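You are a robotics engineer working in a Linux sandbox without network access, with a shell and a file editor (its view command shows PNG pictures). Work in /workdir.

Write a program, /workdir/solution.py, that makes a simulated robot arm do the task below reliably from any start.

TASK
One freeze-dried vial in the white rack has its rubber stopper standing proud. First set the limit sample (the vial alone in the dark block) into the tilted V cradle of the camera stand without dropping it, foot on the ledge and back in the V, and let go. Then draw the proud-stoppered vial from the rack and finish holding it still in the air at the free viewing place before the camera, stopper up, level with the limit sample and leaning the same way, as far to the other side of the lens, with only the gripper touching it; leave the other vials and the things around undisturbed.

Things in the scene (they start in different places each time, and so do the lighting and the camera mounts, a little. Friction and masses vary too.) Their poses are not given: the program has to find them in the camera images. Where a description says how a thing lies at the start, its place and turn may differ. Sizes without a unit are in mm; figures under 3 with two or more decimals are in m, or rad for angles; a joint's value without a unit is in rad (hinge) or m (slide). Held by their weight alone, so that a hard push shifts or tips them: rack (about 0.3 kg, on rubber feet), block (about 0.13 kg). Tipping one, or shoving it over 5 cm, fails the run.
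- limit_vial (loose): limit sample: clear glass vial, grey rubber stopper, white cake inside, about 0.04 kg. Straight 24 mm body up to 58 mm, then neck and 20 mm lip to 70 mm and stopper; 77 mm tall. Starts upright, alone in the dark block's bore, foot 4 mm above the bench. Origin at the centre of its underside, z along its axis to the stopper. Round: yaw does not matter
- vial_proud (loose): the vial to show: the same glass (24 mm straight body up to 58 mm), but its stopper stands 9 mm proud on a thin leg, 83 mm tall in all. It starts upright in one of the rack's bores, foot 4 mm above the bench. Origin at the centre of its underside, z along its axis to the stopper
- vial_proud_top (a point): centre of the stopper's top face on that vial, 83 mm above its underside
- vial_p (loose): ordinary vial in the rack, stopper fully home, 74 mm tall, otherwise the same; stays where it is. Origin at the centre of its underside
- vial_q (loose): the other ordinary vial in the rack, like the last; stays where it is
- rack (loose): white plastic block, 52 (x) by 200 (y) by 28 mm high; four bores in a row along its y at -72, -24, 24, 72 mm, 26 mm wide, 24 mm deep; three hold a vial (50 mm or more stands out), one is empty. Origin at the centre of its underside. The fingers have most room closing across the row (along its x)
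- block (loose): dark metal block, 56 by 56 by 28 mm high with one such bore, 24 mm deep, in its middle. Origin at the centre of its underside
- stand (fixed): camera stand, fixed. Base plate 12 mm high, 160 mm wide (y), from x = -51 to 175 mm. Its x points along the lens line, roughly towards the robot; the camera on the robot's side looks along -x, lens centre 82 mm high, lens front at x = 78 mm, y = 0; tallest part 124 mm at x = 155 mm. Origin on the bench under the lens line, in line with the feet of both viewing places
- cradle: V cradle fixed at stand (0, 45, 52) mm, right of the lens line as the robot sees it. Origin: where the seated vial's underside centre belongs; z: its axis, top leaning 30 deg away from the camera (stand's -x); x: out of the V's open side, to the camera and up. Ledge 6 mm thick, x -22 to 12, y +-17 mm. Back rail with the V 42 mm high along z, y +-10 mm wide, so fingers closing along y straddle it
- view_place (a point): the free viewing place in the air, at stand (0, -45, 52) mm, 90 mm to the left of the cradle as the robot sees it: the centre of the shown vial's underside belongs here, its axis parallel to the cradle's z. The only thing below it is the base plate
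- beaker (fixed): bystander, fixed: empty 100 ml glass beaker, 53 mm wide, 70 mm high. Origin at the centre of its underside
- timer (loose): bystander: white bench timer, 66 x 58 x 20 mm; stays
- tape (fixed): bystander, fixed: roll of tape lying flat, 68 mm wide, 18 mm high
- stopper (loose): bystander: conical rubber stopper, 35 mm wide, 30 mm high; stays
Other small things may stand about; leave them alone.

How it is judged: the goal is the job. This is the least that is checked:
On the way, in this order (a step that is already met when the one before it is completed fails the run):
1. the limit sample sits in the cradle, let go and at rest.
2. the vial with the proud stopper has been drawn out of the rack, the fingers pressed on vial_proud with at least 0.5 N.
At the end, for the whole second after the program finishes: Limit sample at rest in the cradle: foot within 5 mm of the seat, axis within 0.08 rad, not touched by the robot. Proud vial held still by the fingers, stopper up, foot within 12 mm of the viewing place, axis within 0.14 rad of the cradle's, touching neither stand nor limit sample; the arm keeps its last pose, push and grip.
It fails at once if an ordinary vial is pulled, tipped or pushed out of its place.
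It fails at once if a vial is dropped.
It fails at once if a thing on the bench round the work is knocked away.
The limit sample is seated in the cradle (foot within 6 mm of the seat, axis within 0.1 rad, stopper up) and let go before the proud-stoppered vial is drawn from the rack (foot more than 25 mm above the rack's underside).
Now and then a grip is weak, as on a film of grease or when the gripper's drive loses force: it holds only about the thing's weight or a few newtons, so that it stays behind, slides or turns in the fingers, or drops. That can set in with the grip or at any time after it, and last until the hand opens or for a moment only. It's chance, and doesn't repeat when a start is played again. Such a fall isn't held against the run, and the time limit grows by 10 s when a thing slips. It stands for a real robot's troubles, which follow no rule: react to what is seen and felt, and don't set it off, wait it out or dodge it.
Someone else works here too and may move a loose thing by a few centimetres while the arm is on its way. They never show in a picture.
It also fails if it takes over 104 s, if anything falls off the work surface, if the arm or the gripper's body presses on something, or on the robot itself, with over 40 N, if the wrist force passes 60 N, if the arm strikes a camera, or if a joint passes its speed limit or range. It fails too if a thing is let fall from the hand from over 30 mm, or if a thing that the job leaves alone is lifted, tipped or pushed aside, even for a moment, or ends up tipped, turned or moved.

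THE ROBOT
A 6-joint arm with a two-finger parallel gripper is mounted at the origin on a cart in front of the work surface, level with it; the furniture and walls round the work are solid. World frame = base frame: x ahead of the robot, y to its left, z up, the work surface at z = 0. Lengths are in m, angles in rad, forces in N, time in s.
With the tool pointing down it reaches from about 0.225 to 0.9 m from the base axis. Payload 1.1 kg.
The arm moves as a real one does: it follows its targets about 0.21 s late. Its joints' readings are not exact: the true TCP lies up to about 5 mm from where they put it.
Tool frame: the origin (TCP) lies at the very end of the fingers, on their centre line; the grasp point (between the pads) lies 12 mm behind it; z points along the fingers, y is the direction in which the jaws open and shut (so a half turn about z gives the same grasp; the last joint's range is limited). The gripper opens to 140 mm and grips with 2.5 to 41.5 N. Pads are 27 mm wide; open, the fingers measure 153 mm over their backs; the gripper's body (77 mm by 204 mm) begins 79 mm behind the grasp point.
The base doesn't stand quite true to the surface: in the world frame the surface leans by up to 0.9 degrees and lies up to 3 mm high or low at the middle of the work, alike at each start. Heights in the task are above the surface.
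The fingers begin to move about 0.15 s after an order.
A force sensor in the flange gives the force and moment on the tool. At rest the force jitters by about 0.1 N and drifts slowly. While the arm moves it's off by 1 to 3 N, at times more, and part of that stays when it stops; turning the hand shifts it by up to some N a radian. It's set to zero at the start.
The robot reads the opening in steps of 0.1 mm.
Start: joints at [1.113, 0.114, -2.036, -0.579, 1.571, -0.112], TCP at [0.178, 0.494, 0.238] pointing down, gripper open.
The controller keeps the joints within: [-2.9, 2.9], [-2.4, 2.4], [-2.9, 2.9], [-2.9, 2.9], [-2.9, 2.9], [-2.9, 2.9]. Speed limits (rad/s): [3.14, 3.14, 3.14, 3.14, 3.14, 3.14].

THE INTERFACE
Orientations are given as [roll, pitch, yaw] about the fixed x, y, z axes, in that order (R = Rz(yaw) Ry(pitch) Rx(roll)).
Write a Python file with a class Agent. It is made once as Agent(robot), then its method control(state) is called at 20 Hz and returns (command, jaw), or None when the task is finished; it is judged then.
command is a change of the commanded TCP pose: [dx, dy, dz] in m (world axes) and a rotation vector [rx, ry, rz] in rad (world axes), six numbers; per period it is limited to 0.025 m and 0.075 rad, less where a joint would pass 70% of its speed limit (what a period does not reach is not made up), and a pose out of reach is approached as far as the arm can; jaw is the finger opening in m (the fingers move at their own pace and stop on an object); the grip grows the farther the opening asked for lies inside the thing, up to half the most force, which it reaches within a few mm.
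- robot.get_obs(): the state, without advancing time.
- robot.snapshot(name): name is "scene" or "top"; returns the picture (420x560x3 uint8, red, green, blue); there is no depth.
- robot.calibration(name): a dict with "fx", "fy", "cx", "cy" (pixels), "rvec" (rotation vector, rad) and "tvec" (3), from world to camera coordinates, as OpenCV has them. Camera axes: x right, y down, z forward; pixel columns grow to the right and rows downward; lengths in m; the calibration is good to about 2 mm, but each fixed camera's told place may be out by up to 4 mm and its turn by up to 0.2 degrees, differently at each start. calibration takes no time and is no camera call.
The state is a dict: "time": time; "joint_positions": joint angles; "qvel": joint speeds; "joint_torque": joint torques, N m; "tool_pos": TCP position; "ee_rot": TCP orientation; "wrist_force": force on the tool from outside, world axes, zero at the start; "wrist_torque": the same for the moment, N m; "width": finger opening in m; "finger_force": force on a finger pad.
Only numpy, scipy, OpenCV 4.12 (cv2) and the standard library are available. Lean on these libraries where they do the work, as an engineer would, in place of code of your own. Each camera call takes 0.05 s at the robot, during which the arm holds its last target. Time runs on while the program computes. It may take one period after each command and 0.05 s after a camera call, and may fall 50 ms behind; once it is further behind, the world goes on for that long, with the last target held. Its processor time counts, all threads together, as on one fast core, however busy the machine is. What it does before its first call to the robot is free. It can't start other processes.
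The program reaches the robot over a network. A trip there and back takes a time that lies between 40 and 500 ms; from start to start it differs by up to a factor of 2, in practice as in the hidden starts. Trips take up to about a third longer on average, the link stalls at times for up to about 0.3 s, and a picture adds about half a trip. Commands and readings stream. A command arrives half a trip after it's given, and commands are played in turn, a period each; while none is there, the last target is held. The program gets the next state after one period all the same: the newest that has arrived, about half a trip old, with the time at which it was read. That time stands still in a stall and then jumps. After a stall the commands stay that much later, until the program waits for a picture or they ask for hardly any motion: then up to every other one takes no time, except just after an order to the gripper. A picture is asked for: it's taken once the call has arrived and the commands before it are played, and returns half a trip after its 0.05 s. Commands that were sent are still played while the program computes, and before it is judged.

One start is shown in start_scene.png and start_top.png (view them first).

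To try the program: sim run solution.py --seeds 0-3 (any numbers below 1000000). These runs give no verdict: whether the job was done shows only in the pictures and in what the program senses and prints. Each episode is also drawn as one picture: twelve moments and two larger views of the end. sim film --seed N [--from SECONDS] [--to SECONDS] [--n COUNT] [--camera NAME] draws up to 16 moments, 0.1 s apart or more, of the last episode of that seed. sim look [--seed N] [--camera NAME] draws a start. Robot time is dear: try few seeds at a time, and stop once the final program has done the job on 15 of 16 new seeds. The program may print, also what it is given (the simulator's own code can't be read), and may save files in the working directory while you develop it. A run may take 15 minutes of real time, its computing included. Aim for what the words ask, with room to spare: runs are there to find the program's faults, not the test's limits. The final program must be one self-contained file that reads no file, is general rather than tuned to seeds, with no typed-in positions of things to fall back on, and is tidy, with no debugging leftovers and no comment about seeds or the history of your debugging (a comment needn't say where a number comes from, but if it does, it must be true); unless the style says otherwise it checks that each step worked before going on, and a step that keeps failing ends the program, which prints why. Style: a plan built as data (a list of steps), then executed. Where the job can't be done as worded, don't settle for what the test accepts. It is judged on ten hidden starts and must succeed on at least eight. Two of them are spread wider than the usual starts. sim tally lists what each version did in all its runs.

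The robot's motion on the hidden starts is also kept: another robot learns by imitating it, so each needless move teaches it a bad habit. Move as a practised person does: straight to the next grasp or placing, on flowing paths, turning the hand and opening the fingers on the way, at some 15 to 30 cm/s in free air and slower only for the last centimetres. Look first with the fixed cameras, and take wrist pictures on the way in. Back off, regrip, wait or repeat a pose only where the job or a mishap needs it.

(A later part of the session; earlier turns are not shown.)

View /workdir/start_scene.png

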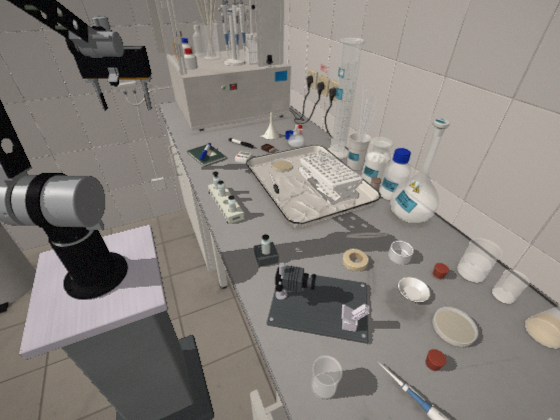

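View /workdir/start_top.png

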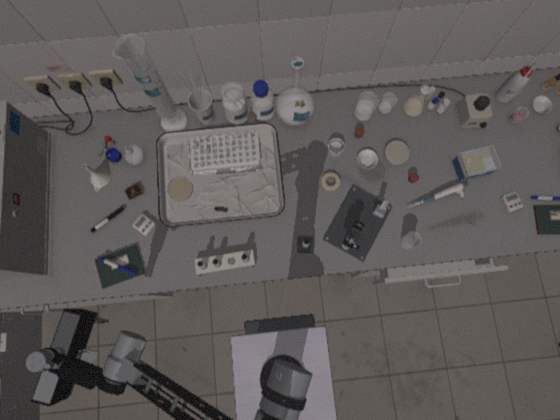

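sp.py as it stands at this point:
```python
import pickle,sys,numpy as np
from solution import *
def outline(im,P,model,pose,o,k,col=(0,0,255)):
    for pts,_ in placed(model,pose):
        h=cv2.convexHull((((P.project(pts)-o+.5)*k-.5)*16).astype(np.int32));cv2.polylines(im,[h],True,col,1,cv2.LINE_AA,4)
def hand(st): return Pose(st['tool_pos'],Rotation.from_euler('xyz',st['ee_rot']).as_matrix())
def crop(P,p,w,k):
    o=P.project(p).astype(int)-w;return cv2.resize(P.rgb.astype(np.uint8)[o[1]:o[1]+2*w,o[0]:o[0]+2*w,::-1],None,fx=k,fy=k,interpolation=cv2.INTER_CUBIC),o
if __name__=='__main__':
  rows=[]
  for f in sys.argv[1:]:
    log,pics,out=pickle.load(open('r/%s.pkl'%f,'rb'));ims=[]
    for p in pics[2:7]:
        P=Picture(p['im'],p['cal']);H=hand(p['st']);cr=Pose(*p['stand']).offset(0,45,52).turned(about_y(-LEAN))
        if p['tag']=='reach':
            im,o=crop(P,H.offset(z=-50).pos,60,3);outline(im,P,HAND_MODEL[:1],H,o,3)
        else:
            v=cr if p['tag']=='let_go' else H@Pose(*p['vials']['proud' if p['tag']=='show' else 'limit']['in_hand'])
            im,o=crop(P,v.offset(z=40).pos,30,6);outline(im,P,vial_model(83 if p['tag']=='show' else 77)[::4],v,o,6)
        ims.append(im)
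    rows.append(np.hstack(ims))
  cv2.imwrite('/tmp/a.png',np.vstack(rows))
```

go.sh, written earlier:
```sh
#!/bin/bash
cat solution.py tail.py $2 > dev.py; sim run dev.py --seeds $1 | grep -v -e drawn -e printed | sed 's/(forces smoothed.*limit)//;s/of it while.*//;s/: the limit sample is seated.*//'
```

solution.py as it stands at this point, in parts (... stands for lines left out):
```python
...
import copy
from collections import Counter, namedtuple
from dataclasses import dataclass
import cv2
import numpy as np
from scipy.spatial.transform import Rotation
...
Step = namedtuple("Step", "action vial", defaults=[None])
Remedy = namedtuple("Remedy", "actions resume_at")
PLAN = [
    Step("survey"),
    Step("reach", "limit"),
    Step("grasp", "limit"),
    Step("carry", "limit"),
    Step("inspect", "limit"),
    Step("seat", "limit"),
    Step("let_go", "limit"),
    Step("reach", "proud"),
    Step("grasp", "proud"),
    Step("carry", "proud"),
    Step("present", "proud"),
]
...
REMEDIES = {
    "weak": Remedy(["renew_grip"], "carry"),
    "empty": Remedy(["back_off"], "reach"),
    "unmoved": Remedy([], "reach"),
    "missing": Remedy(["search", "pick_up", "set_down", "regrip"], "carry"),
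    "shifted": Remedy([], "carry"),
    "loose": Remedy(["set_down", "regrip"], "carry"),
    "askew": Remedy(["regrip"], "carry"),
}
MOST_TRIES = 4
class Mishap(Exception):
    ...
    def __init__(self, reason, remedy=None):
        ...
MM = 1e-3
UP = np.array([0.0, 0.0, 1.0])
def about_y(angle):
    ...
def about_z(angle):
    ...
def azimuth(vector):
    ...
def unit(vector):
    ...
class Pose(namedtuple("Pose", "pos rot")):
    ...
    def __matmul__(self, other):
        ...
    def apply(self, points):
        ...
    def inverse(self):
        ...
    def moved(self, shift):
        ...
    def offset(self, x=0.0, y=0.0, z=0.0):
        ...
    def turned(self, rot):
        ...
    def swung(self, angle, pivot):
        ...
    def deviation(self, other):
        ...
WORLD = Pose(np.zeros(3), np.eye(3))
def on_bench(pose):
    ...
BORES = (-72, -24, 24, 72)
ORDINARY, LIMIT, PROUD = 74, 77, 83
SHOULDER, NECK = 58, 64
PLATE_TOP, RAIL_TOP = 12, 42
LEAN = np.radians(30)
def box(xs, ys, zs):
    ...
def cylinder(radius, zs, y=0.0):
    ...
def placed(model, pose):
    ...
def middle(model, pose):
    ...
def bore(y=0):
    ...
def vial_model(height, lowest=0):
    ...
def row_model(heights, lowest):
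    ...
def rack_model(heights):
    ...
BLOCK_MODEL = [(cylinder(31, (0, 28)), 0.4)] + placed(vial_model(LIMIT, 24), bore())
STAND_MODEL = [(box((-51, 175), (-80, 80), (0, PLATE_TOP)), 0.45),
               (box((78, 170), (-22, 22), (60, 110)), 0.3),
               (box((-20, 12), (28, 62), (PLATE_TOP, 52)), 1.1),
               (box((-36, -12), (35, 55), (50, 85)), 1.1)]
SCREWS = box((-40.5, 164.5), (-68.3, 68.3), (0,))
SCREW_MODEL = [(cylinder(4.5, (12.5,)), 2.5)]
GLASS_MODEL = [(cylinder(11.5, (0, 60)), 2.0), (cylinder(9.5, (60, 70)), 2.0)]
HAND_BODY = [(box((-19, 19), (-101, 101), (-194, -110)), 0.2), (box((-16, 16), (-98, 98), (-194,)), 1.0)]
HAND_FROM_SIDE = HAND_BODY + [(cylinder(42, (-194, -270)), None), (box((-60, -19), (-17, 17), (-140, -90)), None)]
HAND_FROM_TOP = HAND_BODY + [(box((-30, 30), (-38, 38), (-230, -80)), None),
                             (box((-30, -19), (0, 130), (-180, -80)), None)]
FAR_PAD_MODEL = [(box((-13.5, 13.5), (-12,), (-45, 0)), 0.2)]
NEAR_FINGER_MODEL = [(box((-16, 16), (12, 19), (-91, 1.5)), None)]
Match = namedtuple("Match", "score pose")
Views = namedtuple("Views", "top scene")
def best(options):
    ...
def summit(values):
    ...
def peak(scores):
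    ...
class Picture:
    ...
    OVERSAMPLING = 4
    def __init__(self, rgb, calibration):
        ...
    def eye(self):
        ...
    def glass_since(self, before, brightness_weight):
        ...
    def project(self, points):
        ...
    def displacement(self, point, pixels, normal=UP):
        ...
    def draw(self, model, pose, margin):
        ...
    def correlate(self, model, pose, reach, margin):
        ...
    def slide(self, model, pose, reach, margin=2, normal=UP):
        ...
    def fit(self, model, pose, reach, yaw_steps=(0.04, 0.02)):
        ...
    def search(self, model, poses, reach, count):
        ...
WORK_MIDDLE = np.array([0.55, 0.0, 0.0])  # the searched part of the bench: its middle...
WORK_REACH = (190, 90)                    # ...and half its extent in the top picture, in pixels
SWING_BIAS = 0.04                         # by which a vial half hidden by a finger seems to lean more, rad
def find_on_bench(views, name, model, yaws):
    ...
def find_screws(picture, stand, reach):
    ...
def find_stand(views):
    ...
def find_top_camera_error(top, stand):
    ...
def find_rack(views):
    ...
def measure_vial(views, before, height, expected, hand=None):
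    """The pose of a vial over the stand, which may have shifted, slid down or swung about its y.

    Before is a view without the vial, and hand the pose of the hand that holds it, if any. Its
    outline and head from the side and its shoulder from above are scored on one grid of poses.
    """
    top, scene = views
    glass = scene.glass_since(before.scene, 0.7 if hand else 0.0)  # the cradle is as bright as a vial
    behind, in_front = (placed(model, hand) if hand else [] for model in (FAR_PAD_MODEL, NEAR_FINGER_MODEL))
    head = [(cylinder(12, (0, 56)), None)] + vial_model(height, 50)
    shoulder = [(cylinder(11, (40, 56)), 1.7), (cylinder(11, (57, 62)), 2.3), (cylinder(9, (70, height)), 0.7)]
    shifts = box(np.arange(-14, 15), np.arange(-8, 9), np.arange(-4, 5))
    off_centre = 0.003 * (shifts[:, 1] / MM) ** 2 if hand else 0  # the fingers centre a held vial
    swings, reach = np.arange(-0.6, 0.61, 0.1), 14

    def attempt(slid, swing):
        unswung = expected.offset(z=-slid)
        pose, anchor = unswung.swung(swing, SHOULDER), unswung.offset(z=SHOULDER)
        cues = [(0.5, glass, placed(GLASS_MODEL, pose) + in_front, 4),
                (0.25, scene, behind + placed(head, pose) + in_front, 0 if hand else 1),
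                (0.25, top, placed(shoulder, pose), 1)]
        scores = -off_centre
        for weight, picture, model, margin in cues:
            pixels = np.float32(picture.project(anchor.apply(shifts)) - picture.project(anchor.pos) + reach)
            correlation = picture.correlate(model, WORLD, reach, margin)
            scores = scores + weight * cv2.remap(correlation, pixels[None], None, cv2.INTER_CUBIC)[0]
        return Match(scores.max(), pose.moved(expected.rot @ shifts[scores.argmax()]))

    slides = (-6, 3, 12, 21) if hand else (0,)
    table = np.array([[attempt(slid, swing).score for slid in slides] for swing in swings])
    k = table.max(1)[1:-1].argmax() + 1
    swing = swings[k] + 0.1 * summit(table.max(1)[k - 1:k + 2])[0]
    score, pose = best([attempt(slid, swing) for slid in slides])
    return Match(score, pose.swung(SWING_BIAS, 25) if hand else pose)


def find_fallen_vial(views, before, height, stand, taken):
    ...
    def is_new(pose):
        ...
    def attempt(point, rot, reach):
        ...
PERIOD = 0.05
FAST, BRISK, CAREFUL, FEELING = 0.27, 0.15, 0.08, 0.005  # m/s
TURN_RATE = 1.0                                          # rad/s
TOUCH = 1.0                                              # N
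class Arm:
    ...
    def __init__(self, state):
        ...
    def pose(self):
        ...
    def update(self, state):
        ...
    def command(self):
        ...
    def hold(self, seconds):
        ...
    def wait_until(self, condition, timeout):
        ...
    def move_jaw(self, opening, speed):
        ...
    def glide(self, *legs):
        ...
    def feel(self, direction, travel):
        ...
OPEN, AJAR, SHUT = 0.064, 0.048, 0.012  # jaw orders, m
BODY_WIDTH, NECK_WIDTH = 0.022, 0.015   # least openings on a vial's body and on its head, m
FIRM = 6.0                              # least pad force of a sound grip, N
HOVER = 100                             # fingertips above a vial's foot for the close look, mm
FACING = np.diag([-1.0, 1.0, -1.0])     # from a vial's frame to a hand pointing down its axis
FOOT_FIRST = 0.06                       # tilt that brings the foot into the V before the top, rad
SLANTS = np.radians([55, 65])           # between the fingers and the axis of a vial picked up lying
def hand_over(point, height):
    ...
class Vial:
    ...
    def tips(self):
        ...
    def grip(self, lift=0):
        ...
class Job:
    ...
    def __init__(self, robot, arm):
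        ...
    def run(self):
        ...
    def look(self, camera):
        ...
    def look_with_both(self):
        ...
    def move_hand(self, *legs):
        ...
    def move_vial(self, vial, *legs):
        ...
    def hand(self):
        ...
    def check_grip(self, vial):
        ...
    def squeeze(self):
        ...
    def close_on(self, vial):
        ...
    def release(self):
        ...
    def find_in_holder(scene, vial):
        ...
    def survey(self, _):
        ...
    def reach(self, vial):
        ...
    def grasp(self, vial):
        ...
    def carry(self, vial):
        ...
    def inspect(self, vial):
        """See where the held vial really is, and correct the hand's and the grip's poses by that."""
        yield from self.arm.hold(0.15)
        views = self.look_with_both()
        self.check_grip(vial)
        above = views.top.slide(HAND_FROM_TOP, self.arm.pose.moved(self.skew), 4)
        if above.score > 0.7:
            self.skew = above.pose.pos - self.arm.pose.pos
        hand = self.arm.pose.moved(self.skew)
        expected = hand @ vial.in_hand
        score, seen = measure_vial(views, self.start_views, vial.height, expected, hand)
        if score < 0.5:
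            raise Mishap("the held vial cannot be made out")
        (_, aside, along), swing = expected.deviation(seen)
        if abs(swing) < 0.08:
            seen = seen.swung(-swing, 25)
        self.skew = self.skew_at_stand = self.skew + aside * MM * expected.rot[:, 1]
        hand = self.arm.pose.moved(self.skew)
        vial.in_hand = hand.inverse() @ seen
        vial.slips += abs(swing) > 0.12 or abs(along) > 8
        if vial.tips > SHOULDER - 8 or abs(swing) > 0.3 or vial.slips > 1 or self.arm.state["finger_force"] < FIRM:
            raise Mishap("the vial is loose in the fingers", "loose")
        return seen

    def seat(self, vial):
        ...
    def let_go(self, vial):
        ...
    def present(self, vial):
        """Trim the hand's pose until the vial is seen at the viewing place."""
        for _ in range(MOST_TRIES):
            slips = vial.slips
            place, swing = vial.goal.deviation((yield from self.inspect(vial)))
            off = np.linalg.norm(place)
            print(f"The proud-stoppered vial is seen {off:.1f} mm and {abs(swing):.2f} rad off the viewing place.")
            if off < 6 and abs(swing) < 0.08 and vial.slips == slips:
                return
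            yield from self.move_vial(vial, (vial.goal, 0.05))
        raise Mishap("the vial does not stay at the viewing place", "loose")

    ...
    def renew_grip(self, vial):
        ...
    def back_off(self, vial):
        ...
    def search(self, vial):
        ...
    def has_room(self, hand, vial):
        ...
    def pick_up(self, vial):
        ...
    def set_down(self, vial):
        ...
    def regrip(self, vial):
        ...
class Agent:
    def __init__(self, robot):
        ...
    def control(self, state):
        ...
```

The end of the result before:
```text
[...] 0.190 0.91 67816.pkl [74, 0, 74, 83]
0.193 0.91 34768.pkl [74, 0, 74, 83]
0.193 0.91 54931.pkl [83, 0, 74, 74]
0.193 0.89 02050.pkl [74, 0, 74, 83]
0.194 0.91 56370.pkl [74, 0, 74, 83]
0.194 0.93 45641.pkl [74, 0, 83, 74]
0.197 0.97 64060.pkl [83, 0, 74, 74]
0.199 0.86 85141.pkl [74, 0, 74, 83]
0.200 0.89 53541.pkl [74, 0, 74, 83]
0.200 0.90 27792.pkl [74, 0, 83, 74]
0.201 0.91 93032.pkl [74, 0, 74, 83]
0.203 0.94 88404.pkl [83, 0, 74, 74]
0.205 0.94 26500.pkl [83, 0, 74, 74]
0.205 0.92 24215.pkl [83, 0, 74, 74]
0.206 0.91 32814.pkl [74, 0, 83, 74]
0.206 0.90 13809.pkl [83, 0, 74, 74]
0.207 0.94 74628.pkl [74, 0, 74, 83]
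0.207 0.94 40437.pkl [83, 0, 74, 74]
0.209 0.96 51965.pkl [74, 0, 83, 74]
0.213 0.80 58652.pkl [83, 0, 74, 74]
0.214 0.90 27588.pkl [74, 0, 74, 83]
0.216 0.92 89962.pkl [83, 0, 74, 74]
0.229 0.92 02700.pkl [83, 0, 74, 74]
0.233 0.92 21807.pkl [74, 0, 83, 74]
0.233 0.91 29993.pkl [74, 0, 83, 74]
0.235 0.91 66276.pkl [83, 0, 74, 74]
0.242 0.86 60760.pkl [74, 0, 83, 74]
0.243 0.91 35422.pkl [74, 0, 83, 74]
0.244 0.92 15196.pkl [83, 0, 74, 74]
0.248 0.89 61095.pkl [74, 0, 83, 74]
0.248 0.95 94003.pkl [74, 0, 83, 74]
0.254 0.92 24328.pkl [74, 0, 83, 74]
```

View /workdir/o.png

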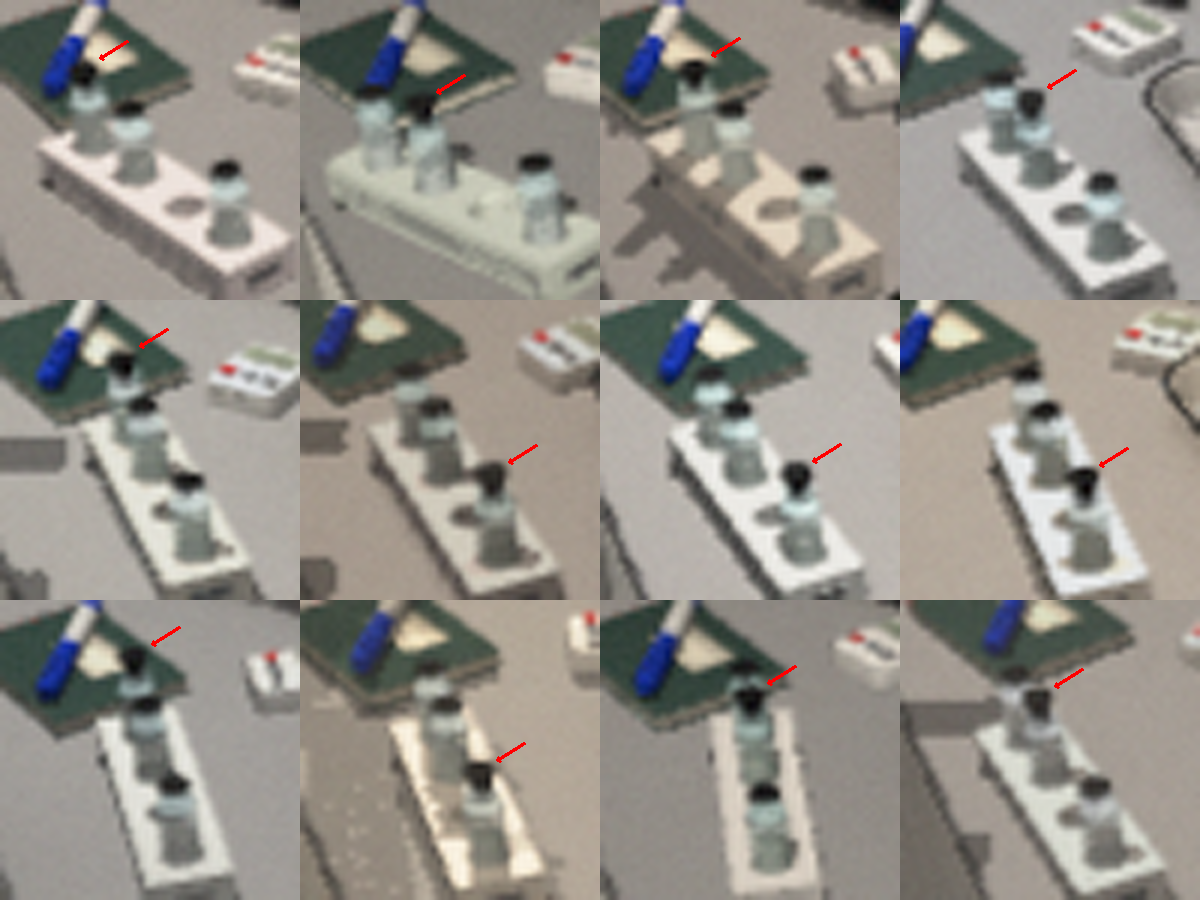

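```bash
cd /workdir && sim run solution.py --seeds 64-71 | grep -v -e drawn -e printed | sed 's/(forces smoothed.*limit)//'
```

```text
seed 64: ran (29.27 s, 1.62 s of it while the program computed)
  peaks : {'wrist_N': 6.0, 'joint_speed': 0.27}
    The limit sample is seen 1.2 mm and 0.01 rad off its seat.
    The proud-stoppered vial is seen 1.2 mm and 0.00 rad off the viewing place.
    Done: the limit sample is seated and the proud-stoppered vial is shown.
seed 65: ran (29.15 s, 1.57 s of it while the program computed)
  peaks : {'wrist_N': 5.75, 'joint_speed': 0.29}
    The limit sample is seen 1.3 mm and 0.01 rad off its seat.
    The proud-stoppered vial is seen 4.1 mm and 0.00 rad off the viewing place.
    Done: the limit sample is seated and the proud-stoppered vial is shown.
seed 66: ran (29.34 s, 1.62 s of it while the program computed)
  peaks : {'wrist_N': 6.43, 'joint_speed': 0.27}
    The limit sample is seen 1.4 mm and 0.03 rad off its seat.
    The proud-stoppered vial is seen 3.0 mm and 0.00 rad off the viewing place.
    Done: the limit sample is seated and the proud-stoppered vial is shown.
seed 67: ran (31.49 s, 1.58 s of it while the program computed)
  peaks : {'wrist_N': 6.51, 'joint_speed': 0.27}
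    The limit sample is seen 1.2 mm and 0.01 rad off its seat.
    The proud-stoppered vial is seen 3.0 mm and 0.00 rad off the viewing place.
    Done: the limit sample is seated and the proud-stoppered vial is shown.
seed 68: ran (31.17 s, 1.59 s of it while the program computed)
  peaks : {'wrist_N': 6.72, 'joint_speed': 0.25}
    The limit sample is seen 1.1 mm and 0.00 rad off its seat.
    The proud-stoppered vial is seen 2.3 mm and 0.00 rad off the viewing place.
    Done: the limit sample is seated and the proud-stoppered vial is shown.
seed 69: ran (29.06 s, 1.61 s of it while the program computed)
  peaks : {'wrist_N': 6.17, 'joint_speed': 0.32}
    The limit sample is seen 1.1 mm and 0.03 rad off its seat.
    The proud-stoppered vial is seen 2.2 mm and 0.00 rad off the viewing place.
    Done: the limit sample is seated and the proud-stoppered vial is shown.
seed 70: ran (31.27 s, 1.61 s of it while the program computed)
  peaks : {'wrist_N': 6.95, 'joint_speed': 0.27}
    The limit sample is seen 1.5 mm and 0.01 rad off its seat.
    The proud-stoppered vial is seen 1.1 mm and 0.00 rad off the viewing place.
    Done: the limit sample is seated and the proud-stoppered vial is shown.
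seed 71: ran (30.42 s, 1.53 s of it while the program computed)
  peaks : {'wrist_N': 6.64, 'joint_speed': 0.32}
    The limit sample is seen 2.6 mm and 0.02 rad off its seat.
    The proud-stoppered vial is seen 3.0 mm and 0.00 rad off the viewing place.
    Done: the limit sample is seated and the proud-stoppered vial is shown.
8 run
```

```bash
cd /workdir && python3 - <<'E'
s=open('solution.py').read()
def rep(a,b):
    global s
    assert s.count(a)==1,a
    s=s.replace(a,b)
rep('''seen {off:.1f} mm and {abs(swing):.2f} rad off the viewing place.''','''seen {off:.1f} mm off the viewing place.''')
rep('''        if abs(swing) < 0.08:
            seen =''','''        if abs(swing) < 0.08:  # too little to tell from the pictures' noise
            seen =''')
open('solution.py','w').write(s)
import ast,re
t=ast.parse(s)
names=[n.name for n in ast.walk(t) if isinstance(n,(ast.FunctionDef,ast.ClassDef))]+[x.id for n in t.body if isinstance(n,ast.Assign) for x in ast.walk(n) if isinstance(x,ast.Name) and isinstance(x.ctx,ast.Store)]
print('unused',[n for n in set(names) if len(re.findall(r'\b'+n+r'\b',s))<2])
E
awk 'length>120' solution.py; grep -n -i -e seed -e debug -e 'open(' solution.py; sim run solution.py --seeds 72-79 | grep -v -e printed | sed 's/(forces smoothed.*limit)//'
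```

```text
unused ['__matmul__', 'Agent', 'control']
seed 72: ran (42.13 s, 1.9 s of it while the program computed)
  peaks : {'wrist_N': 2.5, 'joint_speed': 0.3}
    18.4 s, seat limit: the cradle is not felt
    The limit sample is seen 1.2 mm and 0.04 rad off its seat.
    The proud-stoppered vial is seen 3.3 mm off the viewing place.
    Done: the limit sample is seated and the proud-stoppered vial is shown.
seed 73: ran (29.24 s, 1.59 s of it while the program computed)
  peaks : {'wrist_N': 2.48, 'joint_speed': 0.29}
    The limit sample is seen 0.1 mm and 0.01 rad off its seat.
    The proud-stoppered vial is seen 1.9 mm off the viewing place.
    Done: the limit sample is seated and the proud-stoppered vial is shown.
seed 74: ran (30.12 s, 1.59 s of it while the program computed)
  peaks : {'wrist_N': 6.7, 'joint_speed': 0.25}
    The limit sample is seen 1.6 mm and 0.02 rad off its seat.
    The proud-stoppered vial is seen 2.4 mm off the viewing place.
    Done: the limit sample is seated and the proud-stoppered vial is shown.
seed 75: ran (31.26 s, 1.62 s of it while the program computed)
  peaks : {'wrist_N': 11.13, 'joint_speed': 0.26}
    The limit sample is seen 1.3 mm and 0.01 rad off its seat.
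    The proud-stoppered vial is seen 2.5 mm off the viewing place.
    Done: the limit sample is seated and the proud-stoppered vial is shown.
seed 76: ran (31.61 s, 1.57 s of it while the program computed)
  peaks : {'wrist_N': 6.72, 'joint_speed': 0.26}
    The limit sample is seen 1.6 mm and 0.02 rad off its seat.
    The proud-stoppered vial is seen 1.4 mm off the viewing place.
    Done: the limit sample is seated and the proud-stoppered vial is shown.
seed 77: ran (34.09 s, 1.59 s of it while the program computed)
  peaks : {'wrist_N': 6.81, 'joint_speed': 0.29}
    7.8 s, carry limit: the grip has gone weak
    The limit sample is seen 1.8 mm and 0.03 rad off its seat.
    The proud-stoppered vial is seen 2.2 mm off the viewing place.
    Done: the limit sample is seated and the proud-stoppered vial is shown.
seed 78: ran (30.61 s, 1.59 s of it while the program computed)
  peaks : {'wrist_N': 5.95, 'joint_speed': 0.3}
    The limit sample is seen 1.1 mm and 0.01 rad off its seat.
    The proud-stoppered vial is seen 2.0 mm off the viewing place.
    Done: the limit sample is seated and the proud-stoppered vial is shown.
seed 79: ran (30.48 s, 1.57 s of it while the program computed)
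  peaks : {'wrist_N': 10.02, 'joint_speed': 0.25}
    The limit sample is seen 2.5 mm and 0.02 rad off its seat.
    The proud-stoppered vial is seen 3.4 mm off the viewing place.
    Done: the limit sample is seated and the proud-stoppered vial is shown.
seed 72 drawn, picture: /workdir/pics/film_126_72.png
seed 73 drawn, picture: /workdir/pics/film_126_73.png
seed 74 drawn, picture: /workdir/pics/film_126_74.png
seed 75 drawn, picture: /workdir/pics/film_126_75.png
seed 76 drawn, picture: /workdir/pics/film_126_76.png
seed 77 drawn, picture: /workdir/pics/film_126_77.png
seed 78 drawn, picture: /workdir/pics/film_126_78.png
seed 79 drawn, picture: /workdir/pics/film_126_79.png
8 run
```

```bash
cd /workdir && sim film --seed 72 --from 10 --to 30 --n 8
```

View /workdir/pics/film_126_72.png

```text
picture: /workdir/pics/part_8_72.png
```

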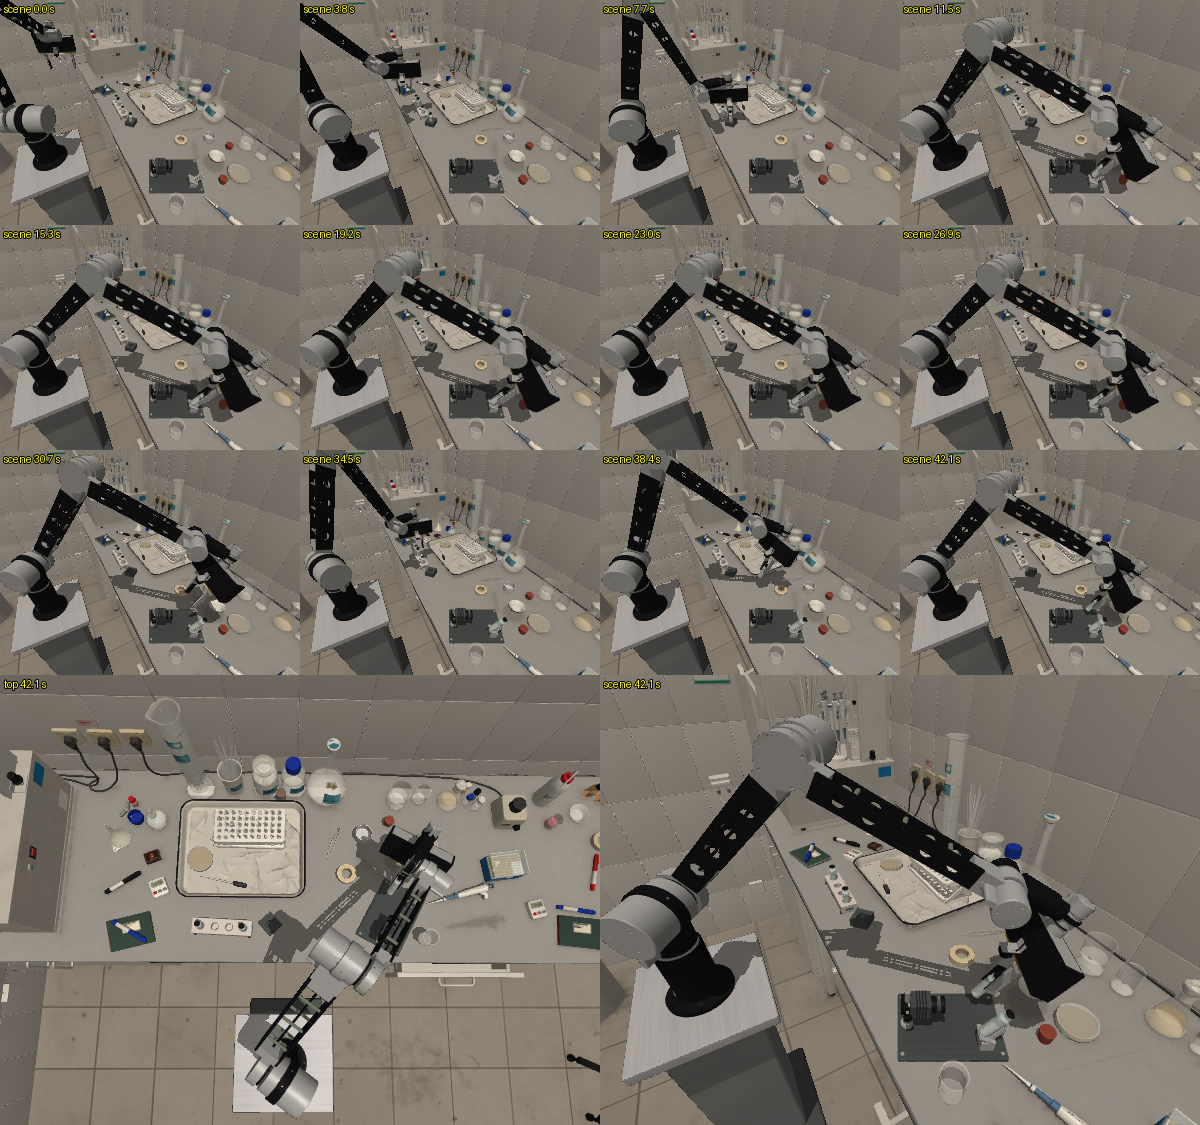

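```bash
cd /workdir && sim run solution.py --seeds 80-87 | grep -v -e printed | sed 's/(forces smoothed.*limit)//'; sim tally | tail -12
```

```text
seed 80: ran (31.82 s, 1.56 s of it while the program computed)
  peaks : {'wrist_N': 7.02, 'joint_speed': 0.29}
    The limit sample is seen 1.6 mm and 0.01 rad off its seat.
    The proud-stoppered vial is seen 1.4 mm off the viewing place.
    Done: the limit sample is seated and the proud-stoppered vial is shown.
seed 81: ran (29.57 s, 1.58 s of it while the program computed)
  peaks : {'wrist_N': 7.61, 'joint_speed': 0.28}
    The limit sample is seen 1.4 mm and 0.00 rad off its seat.
    The proud-stoppered vial is seen 1.9 mm off the viewing place.
    Done: the limit sample is seated and the proud-stoppered vial is shown.
seed 82: ran (52.17 s, 2.4 s of it while the program computed)
  peaks : {'wrist_N': 13.78, 'joint_speed': 0.28}
    The limit sample is seen 4.4 mm and 0.15 rad off its seat.
    17.5 s, let_go limit: the vial sits askew
    The limit sample is seen 4.8 mm and 0.17 rad off its seat.
    28.1 s, let_go limit: the vial sits askew
    The limit sample is seen 5.4 mm and 0.21 rad off its seat.
    39.2 s, let_go limit: the vial sits askew
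    The limit sample is seen 4.4 mm and 0.15 rad off its seat.
    50.7 s, let_go limit: the vial sits askew
    Giving up: let_go has failed 4 times.
seed 83: ran (31.12 s, 1.57 s of it while the program computed)
  peaks : {'wrist_N': 6.79, 'joint_speed': 0.29}
    The limit sample is seen 2.1 mm and 0.06 rad off its seat.
    The proud-stoppered vial is seen 2.0 mm off the viewing place.
    Done: the limit sample is seated and the proud-stoppered vial is shown.
seed 84: ran (30.77 s, 1.59 s of it while the program computed)
  peaks : {'wrist_N': 6.46, 'joint_speed': 0.25}
    The limit sample is seen 1.7 mm and 0.02 rad off its seat.
    The proud-stoppered vial is seen 2.1 mm off the viewing place.
    Done: the limit sample is seated and the proud-stoppered vial is shown.
seed 85: ran (30.14 s, 1.56 s of it while the program computed)
  peaks : {'wrist_N': 8.07, 'joint_speed': 0.26}
    The limit sample is seen 1.4 mm and 0.00 rad off its seat.
    The proud-stoppered vial is seen 3.1 mm off the viewing place.
    Done: the limit sample is seated and the proud-stoppered vial is shown.
seed 86: ran (35.83 s, 2.14 s of it while the program computed)
  peaks : {'wrist_N': 6.91, 'joint_speed': 0.27}
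    The limit sample is seen 1.0 mm and 0.00 rad off its seat.
    The proud-stoppered vial is seen 10.7 mm off the viewing place.
    The proud-stoppered vial is seen 3.7 mm off the viewing place.
    The proud-stoppered vial is seen 4.7 mm off the viewing place.
    Done: the limit sample is seated and the proud-stoppered vial is shown.
seed 87: ran (29.9 s, 1.57 s of it while the program computed)
  peaks : {'wrist_N': 5.57, 'joint_speed': 0.29}
    The limit sample is seen 1.0 mm and 0.01 rad off its seat.
    The proud-stoppered vial is seen 4.1 mm off the viewing place.
    Done: the limit sample is seated and the proud-stoppered vial is shown.
seed 80 drawn, picture: /workdir/pics/film_134_80.png
seed 81 drawn, picture: /workdir/pics/film_134_81.png
seed 82 drawn, picture: /workdir/pics/film_134_82.png
seed 83 drawn, picture: /workdir/pics/film_134_83.png
seed 84 drawn, picture: /workdir/pics/film_134_84.png
seed 85 drawn, picture: /workdir/pics/film_134_85.png
seed 86 drawn, picture: /workdir/pics/film_134_86.png
seed 87 drawn, picture: /workdir/pics/film_134_87.png
8 run
version 18, dev.py: 4 runs, on seeds 36-39; peak wrist force 10 N, highest fall 6 mm, largest shift of a thing to be left alone 0 mm
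version 19, dev.py: 8 runs, on seeds 40-47; peak wrist force 12 N, highest fall 0 mm, largest shift of a thing to be left alone 1 mm
version 20, dev.py: 10 runs, on seeds 36,38,48-55; peak wrist force 8 N, highest fall 0 mm, largest shift of a thing to be left alone 3 mm
version 21, dev.py: 2 runs, on seeds 56-57; peak wrist force 8 N, highest fall 2 mm, largest shift of a thing to be left alone 1 mm
version 22, dev.py: 1 runs, on seeds 58; peak wrist force 1 N, highest fall 43 mm, largest shift of a thing to be left alone 0 mm
version 23, dev.py: 1 runs, on seeds 59; peak wrist force 6 N, highest fall 82 mm, largest shift of a thing to be left alone 0 mm
version 24, dev.py: 1 runs, on seeds 58; peak wrist force 12 N, highest fall 60 mm, largest shift of a thing to be left alone 0 mm
version 25, dev.py: 1 runs, on seeds 59; peak wrist force 33 N, highest fall 82 mm, largest shift of a thing to be left alone 0 mm
version 26, solution.py: 4 runs, on seeds 60-63; peak wrist force 10 N, highest fall 0 mm, largest shift of a thing to be left alone 1 mm
version 27, dev.py: 1 runs, on seeds 62; peak wrist force 7 N, highest fall 0 mm, largest shift of a thing to be left alone 0 mm
version 28, solution.py: 8 runs, on seeds 64-71; peak wrist force 7 N, highest fall 0 mm, largest shift of a thing to be left alone 1 mm
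version 29, solution.py as it stands: 16 runs, on seeds 72-87; peak wrist force 14 N, highest fall 0 mm, largest shift of a thing to be left alone 1 mm
```

```bash
cd /workdir && cat > i4.py <<'E'

MOST_TRIES=1
E
./go.sh 82 i4.py
```

View /workdir/pics/film_134_82.png

```text
seed 82: ran (19.16 s, 1.23 s 
  peaks : {'wrist_N': 6.31, 'joint_speed': 0.26}
     held 0.89 0.94 [-0.6 -0.  -1.9] -0.04 vs goal [ 1.1 -6.2 -1.8] F21
     feel True 5.6
     feel True 6.2
     SEATED 0.67 [13.   1.   1.9] -0.17
    The limit sample is seen 5.8 mm and 0.17 rad off its seat.
    17.6 s, let_go limit: the vial sits askew
    Giving up: let_go has failed 1 times.
    key 03802
1 run
```

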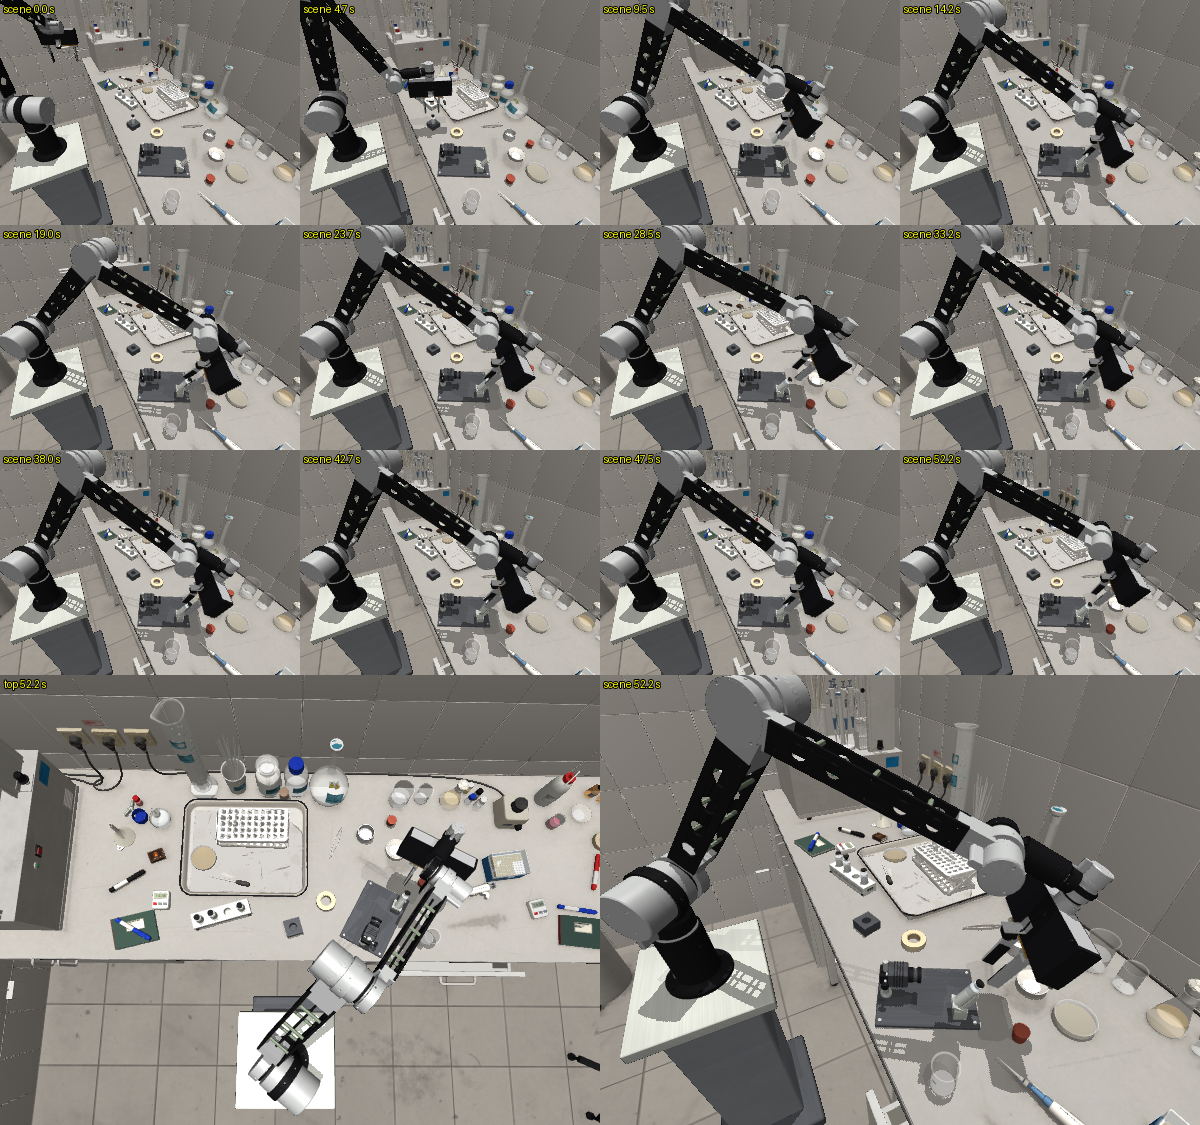

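```bash
cd /workdir && cat > h7.py <<'E'
from sp import *
def load(f):
    log,pics,out=pickle.load(open(f,'rb'))
    i=[i for i,p in enumerate(pics) if p['tag']=='let_go'][0]
    def pic(p):
        P=Picture(p['im'],p['cal'])
        if p['cam']=='top': P.view=P.view@WORLD.moved(pics[i]['te'])
        return P
    return Views(pic(pics[i]),pic(pics[i+1])),Views(pic(pics[0]),pic(pics[1])),Pose(*pics[i]['stand']).offset(0,45,52).turned(about_y(-LEAN))
if __name__=='__main__':
  rows=[]
  for k in ('03802','03068'):
    v,b,cr=load('r/%s.pkl'%k); m=measure_vial(v,b,77,cr); g=v.scene.glass_since(b.scene,0.0)
    G=copy.copy(g); G.rgb=np.dstack([np.clip((g.tone+.5)*150,0,255)]*3)
    ims=[]
    for P,o_ in ((b.scene,0),(v.scene,1),(G,1),(v.top,1)):
        im,o=crop(P,cr.offset(z=40).pos,25,6)
        if o_: outline(im,P,vial_model(77)[::4],cr,o,6,(0,255,0)); outline(im,P,vial_model(77)[::4],m.pose,o,6)
        ims.append(im)
    rows.append(np.hstack(ims))
  cv2.imwrite('o.png',np.vstack(rows))
E
python3 h7.py
```

View /workdir/o.png

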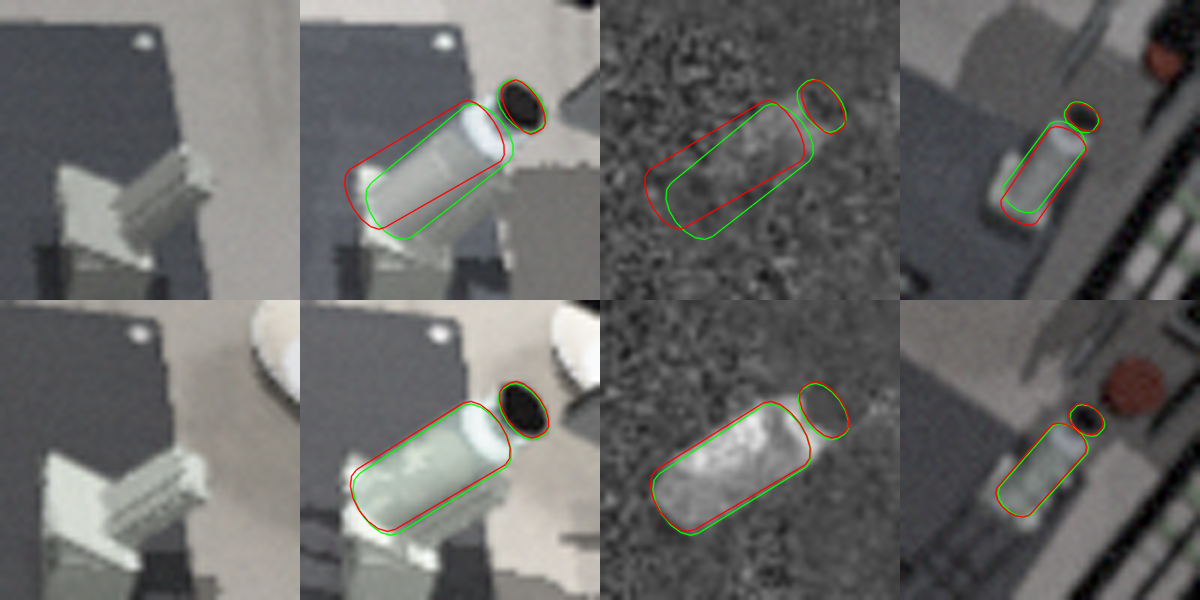

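```bash
cd /workdir && cat b3.py; cat > h8.py <<'E'
from h7 import *
import glob,solution,importlib
seen=set();D=[]
for f in glob.glob('r/*.pkl')+sorted(glob.glob('r?/*.pkl'),reverse=True):
  k=f.split('/')[1]
  if k in seen: continue
  try: d=load(f)
  except Exception: continue
  seen.add(k); D.append((k,)+d)
pickle.dump(D,open('seated.pk','wb'))
t=[]
for k,v,b,cr in D:
    g=v.scene.glass_since(b.scene,0.0); px=v.scene.project(cr.apply(box((-3,0,3),(0,),np.linspace(10,50,9)))).round().astype(int)
    t.append(g.tone[px[:,1],px[:,0]].mean())
print(len(D),np.sort(t).round(2))
E
python3 h8.py
```

```text
from bench import *
import time
t=time.time();R=report(lambda c:measure_vial(c['V'],c['B'],c['h'],c['e'],c['H']));print((time.time()-t)/len(C))
for c,r in zip(C,R):
    if 'r2' in c['n'] or '*' in c['n']: print(c['n'],r)
45 [0.1  0.16 0.22 0.24 0.27 0.29 0.3  0.31 0.31 0.36 0.37 0.37 0.39 0.4
 0.43 0.43 0.43 0.44 0.5  0.51 0.52 0.53 0.54 0.56 0.56 0.56 0.57 0.6
 0.6  0.61 0.61 0.64 0.65 0.67 0.67 0.67 0.67 0.68 0.69 0.71 0.72 0.8
 0.92 0.96 1.04]
```

```bash
cd /workdir && cat bench.py mkb.py | head -80
```

```bash
cd /workdir && cat > h9.py <<'E'
from h7 import *
import solution
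np.set_printoptions(precision=2,suppress=True,linewidth=200)
D=pickle.load(open('seated.pk','rb'))
def grey(P):
    Q=copy.copy(P); Q.rgb=np.dstack([P.rgb[...,1]]*3); Q.log_rgb=np.log(Q.rgb+10); return Q
src=open('solution.py').read()
def variant(w,cradle,extra=''):
    s=src.replace('0.7 if hand else 0.0',str(w))
    s=s.replace("    head = [(cylinder(12, (0, 56)), None)]","    hid = in_front if hand else placed(%s, CR[0])\n    head = [(cylinder(12, (0, 56)), None)]"%cradle).replace("placed(GLASS_MODEL, pose) + in_front, 4","placed(GLASS_MODEL, pose) + hid, 4")
    g={'CR':[None],'__name__':'solution'}; exec(s,g); return g
LEDGE="(box((-22,12),(-17,17),(-6,0)),None)";RAIL="(box((-20,-6),(-10,10),(0,42)),None)"
for name,g in [('old',variant(0.0,'[]')),('w.7',variant(.7,'[]')),('w.7 cr',variant(.7,'[%s,%s]'%(LEDGE,RAIL))),('w.4 cr',variant(.4,'[%s,%s]'%(LEDGE,RAIL)))]:
  for G in (0,1):
   for sw in (0,0.15):
    R=[]
    for k,v,b,cr in D:
        if G: v=Views(v.top,grey(v.scene)); b=Views(b.top,grey(b.scene))
        g['CR'][0]=cr
        m=g['measure_vial'](v,b,77,cr.swung(sw,42)); pl,s=cr.deviation(m.pose.offset(z=42)); R.append((m.score,pl[0],np.hypot(*pl[:2]),s))
    R=np.array(R); print(name,'grey' if G else 'col',sw,'score min %.2f'%R[:,0].min(),'x %.1f offmax %.1f'%(R[:,1].mean(),R[:,2].max()),'swing %.3f sd %.3f'%(R[:,3].mean(),R[:,3].std()),np.sort(R[:,3])[[0,1,-2,-1]])
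E
python3 h9.py
```

```text
from sp import *
import solution
np.set_printoptions(precision=2,suppress=True,linewidth=200)
C=pickle.load(open('/tmp/bench.pkl','rb'))
for c in C:
    top=Picture(*c['top']);top.view=top.view@WORLD.moved(c['te']);c['V']=Views(top,Picture(*c['sc']));c['B']=Views(*[Picture(*b) for b in c['B']])
    c['H']=c['H'] and Pose(*c['H']);c['e']=Pose(*c['e']);c['t']=Pose(*c['t'])
def report(fn,name='',worst=5):
    R=[]
    for c in C:
        m=fn(c);p,a=c['t'].deviation(m.pose.offset(z=40));R.append([a,p[0],p[2]-40,m.score])
    R=np.array(R);print('==',name)
    for k in('limit','proud','seated'):
        i=np.array([j for j,c in enumerate(C) if c['n'].endswith(k)]);r=R[i];d=abs(r[:,0]-np.median(r[:,0]))
        print(f'{k:7s}',len(i),'med',np.median(r,0),'sd',r.std(0),'min %.2f'%r[:,3].min(),[C[i[j]]['n'][:8]+' %.2f'%r[j,0] for j in np.argsort(-d)[:worst]])
    return R
if __name__=='__main__':
    report(lambda c:measure_vial(c['V'].scene,c['B'].scene,c['h'],c['e'],c['H']))
    c=[c for c in C if '45751 proud' in c['n']][0];sc=c['V'].scene;g=sc.glass_since(c['B'].scene);H=c['H']
    for a in(0,.2,.4):
      for s in(0,8):
        p=c['e'].offset(z=-s).swung(a,58);fr=placed(NEAR_FINGER_MODEL,H)
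        o=g.correlate(placed(GLASS_MODEL,p)+fr,WORLD,5,4);d=sc.correlate(placed(FAR_PAD_MODEL,H)+placed([(cylinder(12, (0, 56)), None)] + vial_model(83, 50),p)+fr,WORLD,5,0)
        print(a,s,peak(o),peak(d),peak((2*o+d)/3))
from sp import *
import glob
C=[];seen=set()
for f in sorted(glob.glob('r[1-9]/*.pkl'))+sorted(glob.glob('r/*.pkl')):
    log,pics,out=pickle.load(open(f,'rb'))
    B=Views(*[Picture(p['im'],p['cal']) for p in pics[:2]]);S=find_stand(B);cr=S.offset(0,45,52).turned(about_y(-LEAN));te=find_top_camera_error(B.top,S)
    i=3;got=set();inj=' '.join(o for o in out if 'INJECT' in o)
    while i<len(pics)-1:
        a,b=sorted(pics[i:i+2],key=lambda p:p['cam'],reverse=True)
        if a['cam']!='top' or b['cam']!='scene' or a['tag']!=b['tag'] or a['tag']=='search': i+=1;continue
        i+=2
        top=Picture(a['im'],a['cal']);top.view=top.view@WORLD.moved(te)
        k='limit' if abs(cr.deviation(hand(b['st']))[0][1])<45 or 'r2' in f else 'proud';v=b['vials'][k]
        kind='seated' if a['tag']=='let_go' else k
        if kind in got and 'r2' not in f: continue
        got.add(kind)
        if kind=='seated': H=None;e=t=cr
        else:
            m=top.slide(HAND_FROM_TOP,hand(b['st']).moved(b['skew']),4);H=m.pose;e=H@Pose(*v['in_hand']);t=H@Pose(*v.get('true',v['in_hand']))
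            if abs(H.rot[:,2]@e.rot[:,2])<.9: continue
        C.append(dict(n=f[:-4]+' '+kind+('*' if kind in inj else ''),top=(a['im'],a['cal']),te=te,sc=(b['im'],b['cal']),B=[(p['im'],p['cal']) for p in pics[:2]],H=H and tuple(H),e=tuple(e),t=tuple(t),h=v['height']))
pickle.dump(C,open('/tmp/bench.pkl','wb'));print(len(C))
```

```text
old col 0 score min 0.67 x 0.7 offmax 5.8 swing -0.010 sd 0.028 [-0.17 -0.05  0.01  0.02]
old col 0.15 score min 0.67 x 0.8 offmax 5.6 swing -0.011 sd 0.028 [-0.16 -0.05  0.02  0.03]
old grey 0 score min 0.42 x -1.4 offmax 21.1 swing 0.047 sd 0.329 [-0.6  -0.6   0.51  0.54]
old grey 0.15 score min 0.42 x -6.8 offmax 22.2 swing 0.223 sd 0.273 [-0.38 -0.3   0.75  0.75]
w.7 col 0 score min 0.71 x 1.4 offmax 7.3 swing -0.026 sd 0.054 [-0.27 -0.24  0.02  0.02]
w.7 col 0.15 score min 0.71 x 1.5 offmax 9.0 swing -0.028 sd 0.053 [-0.27 -0.23  0.02  0.03]
w.7 grey 0 score min 0.58 x 6.5 offmax 13.2 swing -0.201 sd 0.147 [-0.41 -0.4   0.1   0.12]
w.7 grey 0.15 score min 0.58 x 6.6 offmax 13.7 swing -0.199 sd 0.149 [-0.44 -0.4   0.11  0.11]
w.7 cr col 0 score min 0.77 x 1.5 offmax 5.9 swing -0.039 sd 0.019 [-0.1  -0.08 -0.01 -0.  ]
w.7 cr col 0.15 score min 0.78 x 1.4 offmax 6.3 swing -0.042 sd 0.020 [-0.09 -0.07 -0.01  0.02]
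w.7 cr grey 0 score min 0.63 x 2.2 offmax 6.4 swing -0.073 sd 0.047 [-0.27 -0.15  0.02  0.02]
w.7 cr grey 0.15 score min 0.64 x 1.8 offmax 5.7 swing -0.064 sd 0.034 [-0.17 -0.13  0.02  0.02]
w.4 cr col 0 score min 0.77 x 1.4 offmax 5.9 swing -0.033 sd 0.020 [-0.09 -0.07 -0.    0.02]
w.4 cr col 0.15 score min 0.77 x 1.2 offmax 6.3 swing -0.036 sd 0.022 [-0.09 -0.07  0.01  0.03]
w.4 cr grey 0 score min 0.63 x 2.2 offmax 6.4 swing -0.073 sd 0.047 [-0.27 -0.15  0.02  0.02]
w.4 cr grey 0.15 score min 0.64 x 1.8 offmax 5.7 swing -0.064 sd 0.034 [-0.17 -0.13  0.02  0.02]
```

```bash
cd /workdir && cat > h10.py <<'E'
from h7 import *
np.set_printoptions(precision=2,suppress=True,linewidth=200)
D=pickle.load(open('seated.pk','rb'))
src=open('solution.py').read()
def variant(model,margin,pic='scene'):
    s=src.replace("(0.5, glass, placed(GLASS_MODEL, pose) + in_front, 4)","(0.5, %s, placed(%s, pose), %d)"%(pic,model,margin))
    g={'__name__':'solution'}; exec(s,g); return g
V=[('edge',variant("[(box((0,20),(0,),(10,50)),0.4),(cylinder(12,(2,58)),0.9),(box((-20,0),(-0,),(-15,75)),None),(box((-20,30),(0,),(-15,10)),None),(box((-20,30),(0,),(50,75)),None)]",0)),
('edge2',variant("[(box((0,20),(0,),(14,54)),0.4),(box((2,12),(0,),(14,54)),0.9)]",0)),
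('edge3',variant("[(box((0,20),(0,),(8,48)),0.4),(box((2,12),(0,),(8,48)),0.9)]",0)),
]
for name,g in V:
   for sw in (0,0.15):
    R=[]
    for k,v,b,cr in D:
        m=g['measure_vial'](v,b,77,cr.swung(sw,42)); pl,s=cr.deviation(m.pose.offset(z=42)); R.append((m.score,pl[0],np.hypot(*pl[:2]),s))
    R=np.array(R); print(name,sw,'score min %.2f'%R[:,0].min(),'x %.1f offmax'%(R[:,1].mean()),np.sort(R[:,2])[-3:],'swing %.3f sd %.3f'%(R[:,3].mean(),R[:,3].std()),np.sort(R[:,3])[[0,1,-2,-1]],D[R[:,2].argmax()][0])
ims=[]
for k,v,b,cr in D[:40]:
    im,o=crop(v.scene,cr.offset(z=40).pos,25,3); ims.append(im)
cv2.imwrite('o.png',np.vstack([np.hstack(ims[i:i+8]) for i in range(0,40,8)]))
E
python3 h10.py
```

View /workdir/o.png

```text
edge 0 score min 0.58 x -0.3 offmax [4.32 5.1  5.12] swing 0.047 sd 0.071 [-0.03 -0.02  0.23  0.32] 72641.pkl
edge 0.15 score min 0.65 x 0.1 offmax [ 4.33  5.21 11.47] swing 0.036 sd 0.077 [-0.25 -0.04  0.19  0.27] 69968.pkl
edge2 0 score min 0.76 x 3.5 offmax [5.91 6.03 7.46] swing -0.066 sd 0.033 [-0.13 -0.13 -0.02  0.03] 72641.pkl
edge2 0.15 score min 0.76 x 3.0 offmax [5.96 5.98 7.52] swing -0.067 sd 0.034 [-0.14 -0.12  0.02  0.02] 72641.pkl
edge3 0 score min 0.69 x 3.0 offmax [5.98 6.36 7.5 ] swing -0.073 sd 0.058 [-0.2  -0.18  0.07  0.08] 19681.pkl
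edge3 0.15 score min 0.70 x 3.0 offmax [6.37 6.97 6.99] swing -0.076 sd 0.069 [-0.33 -0.21  0.06  0.06] 40437.pkl
```

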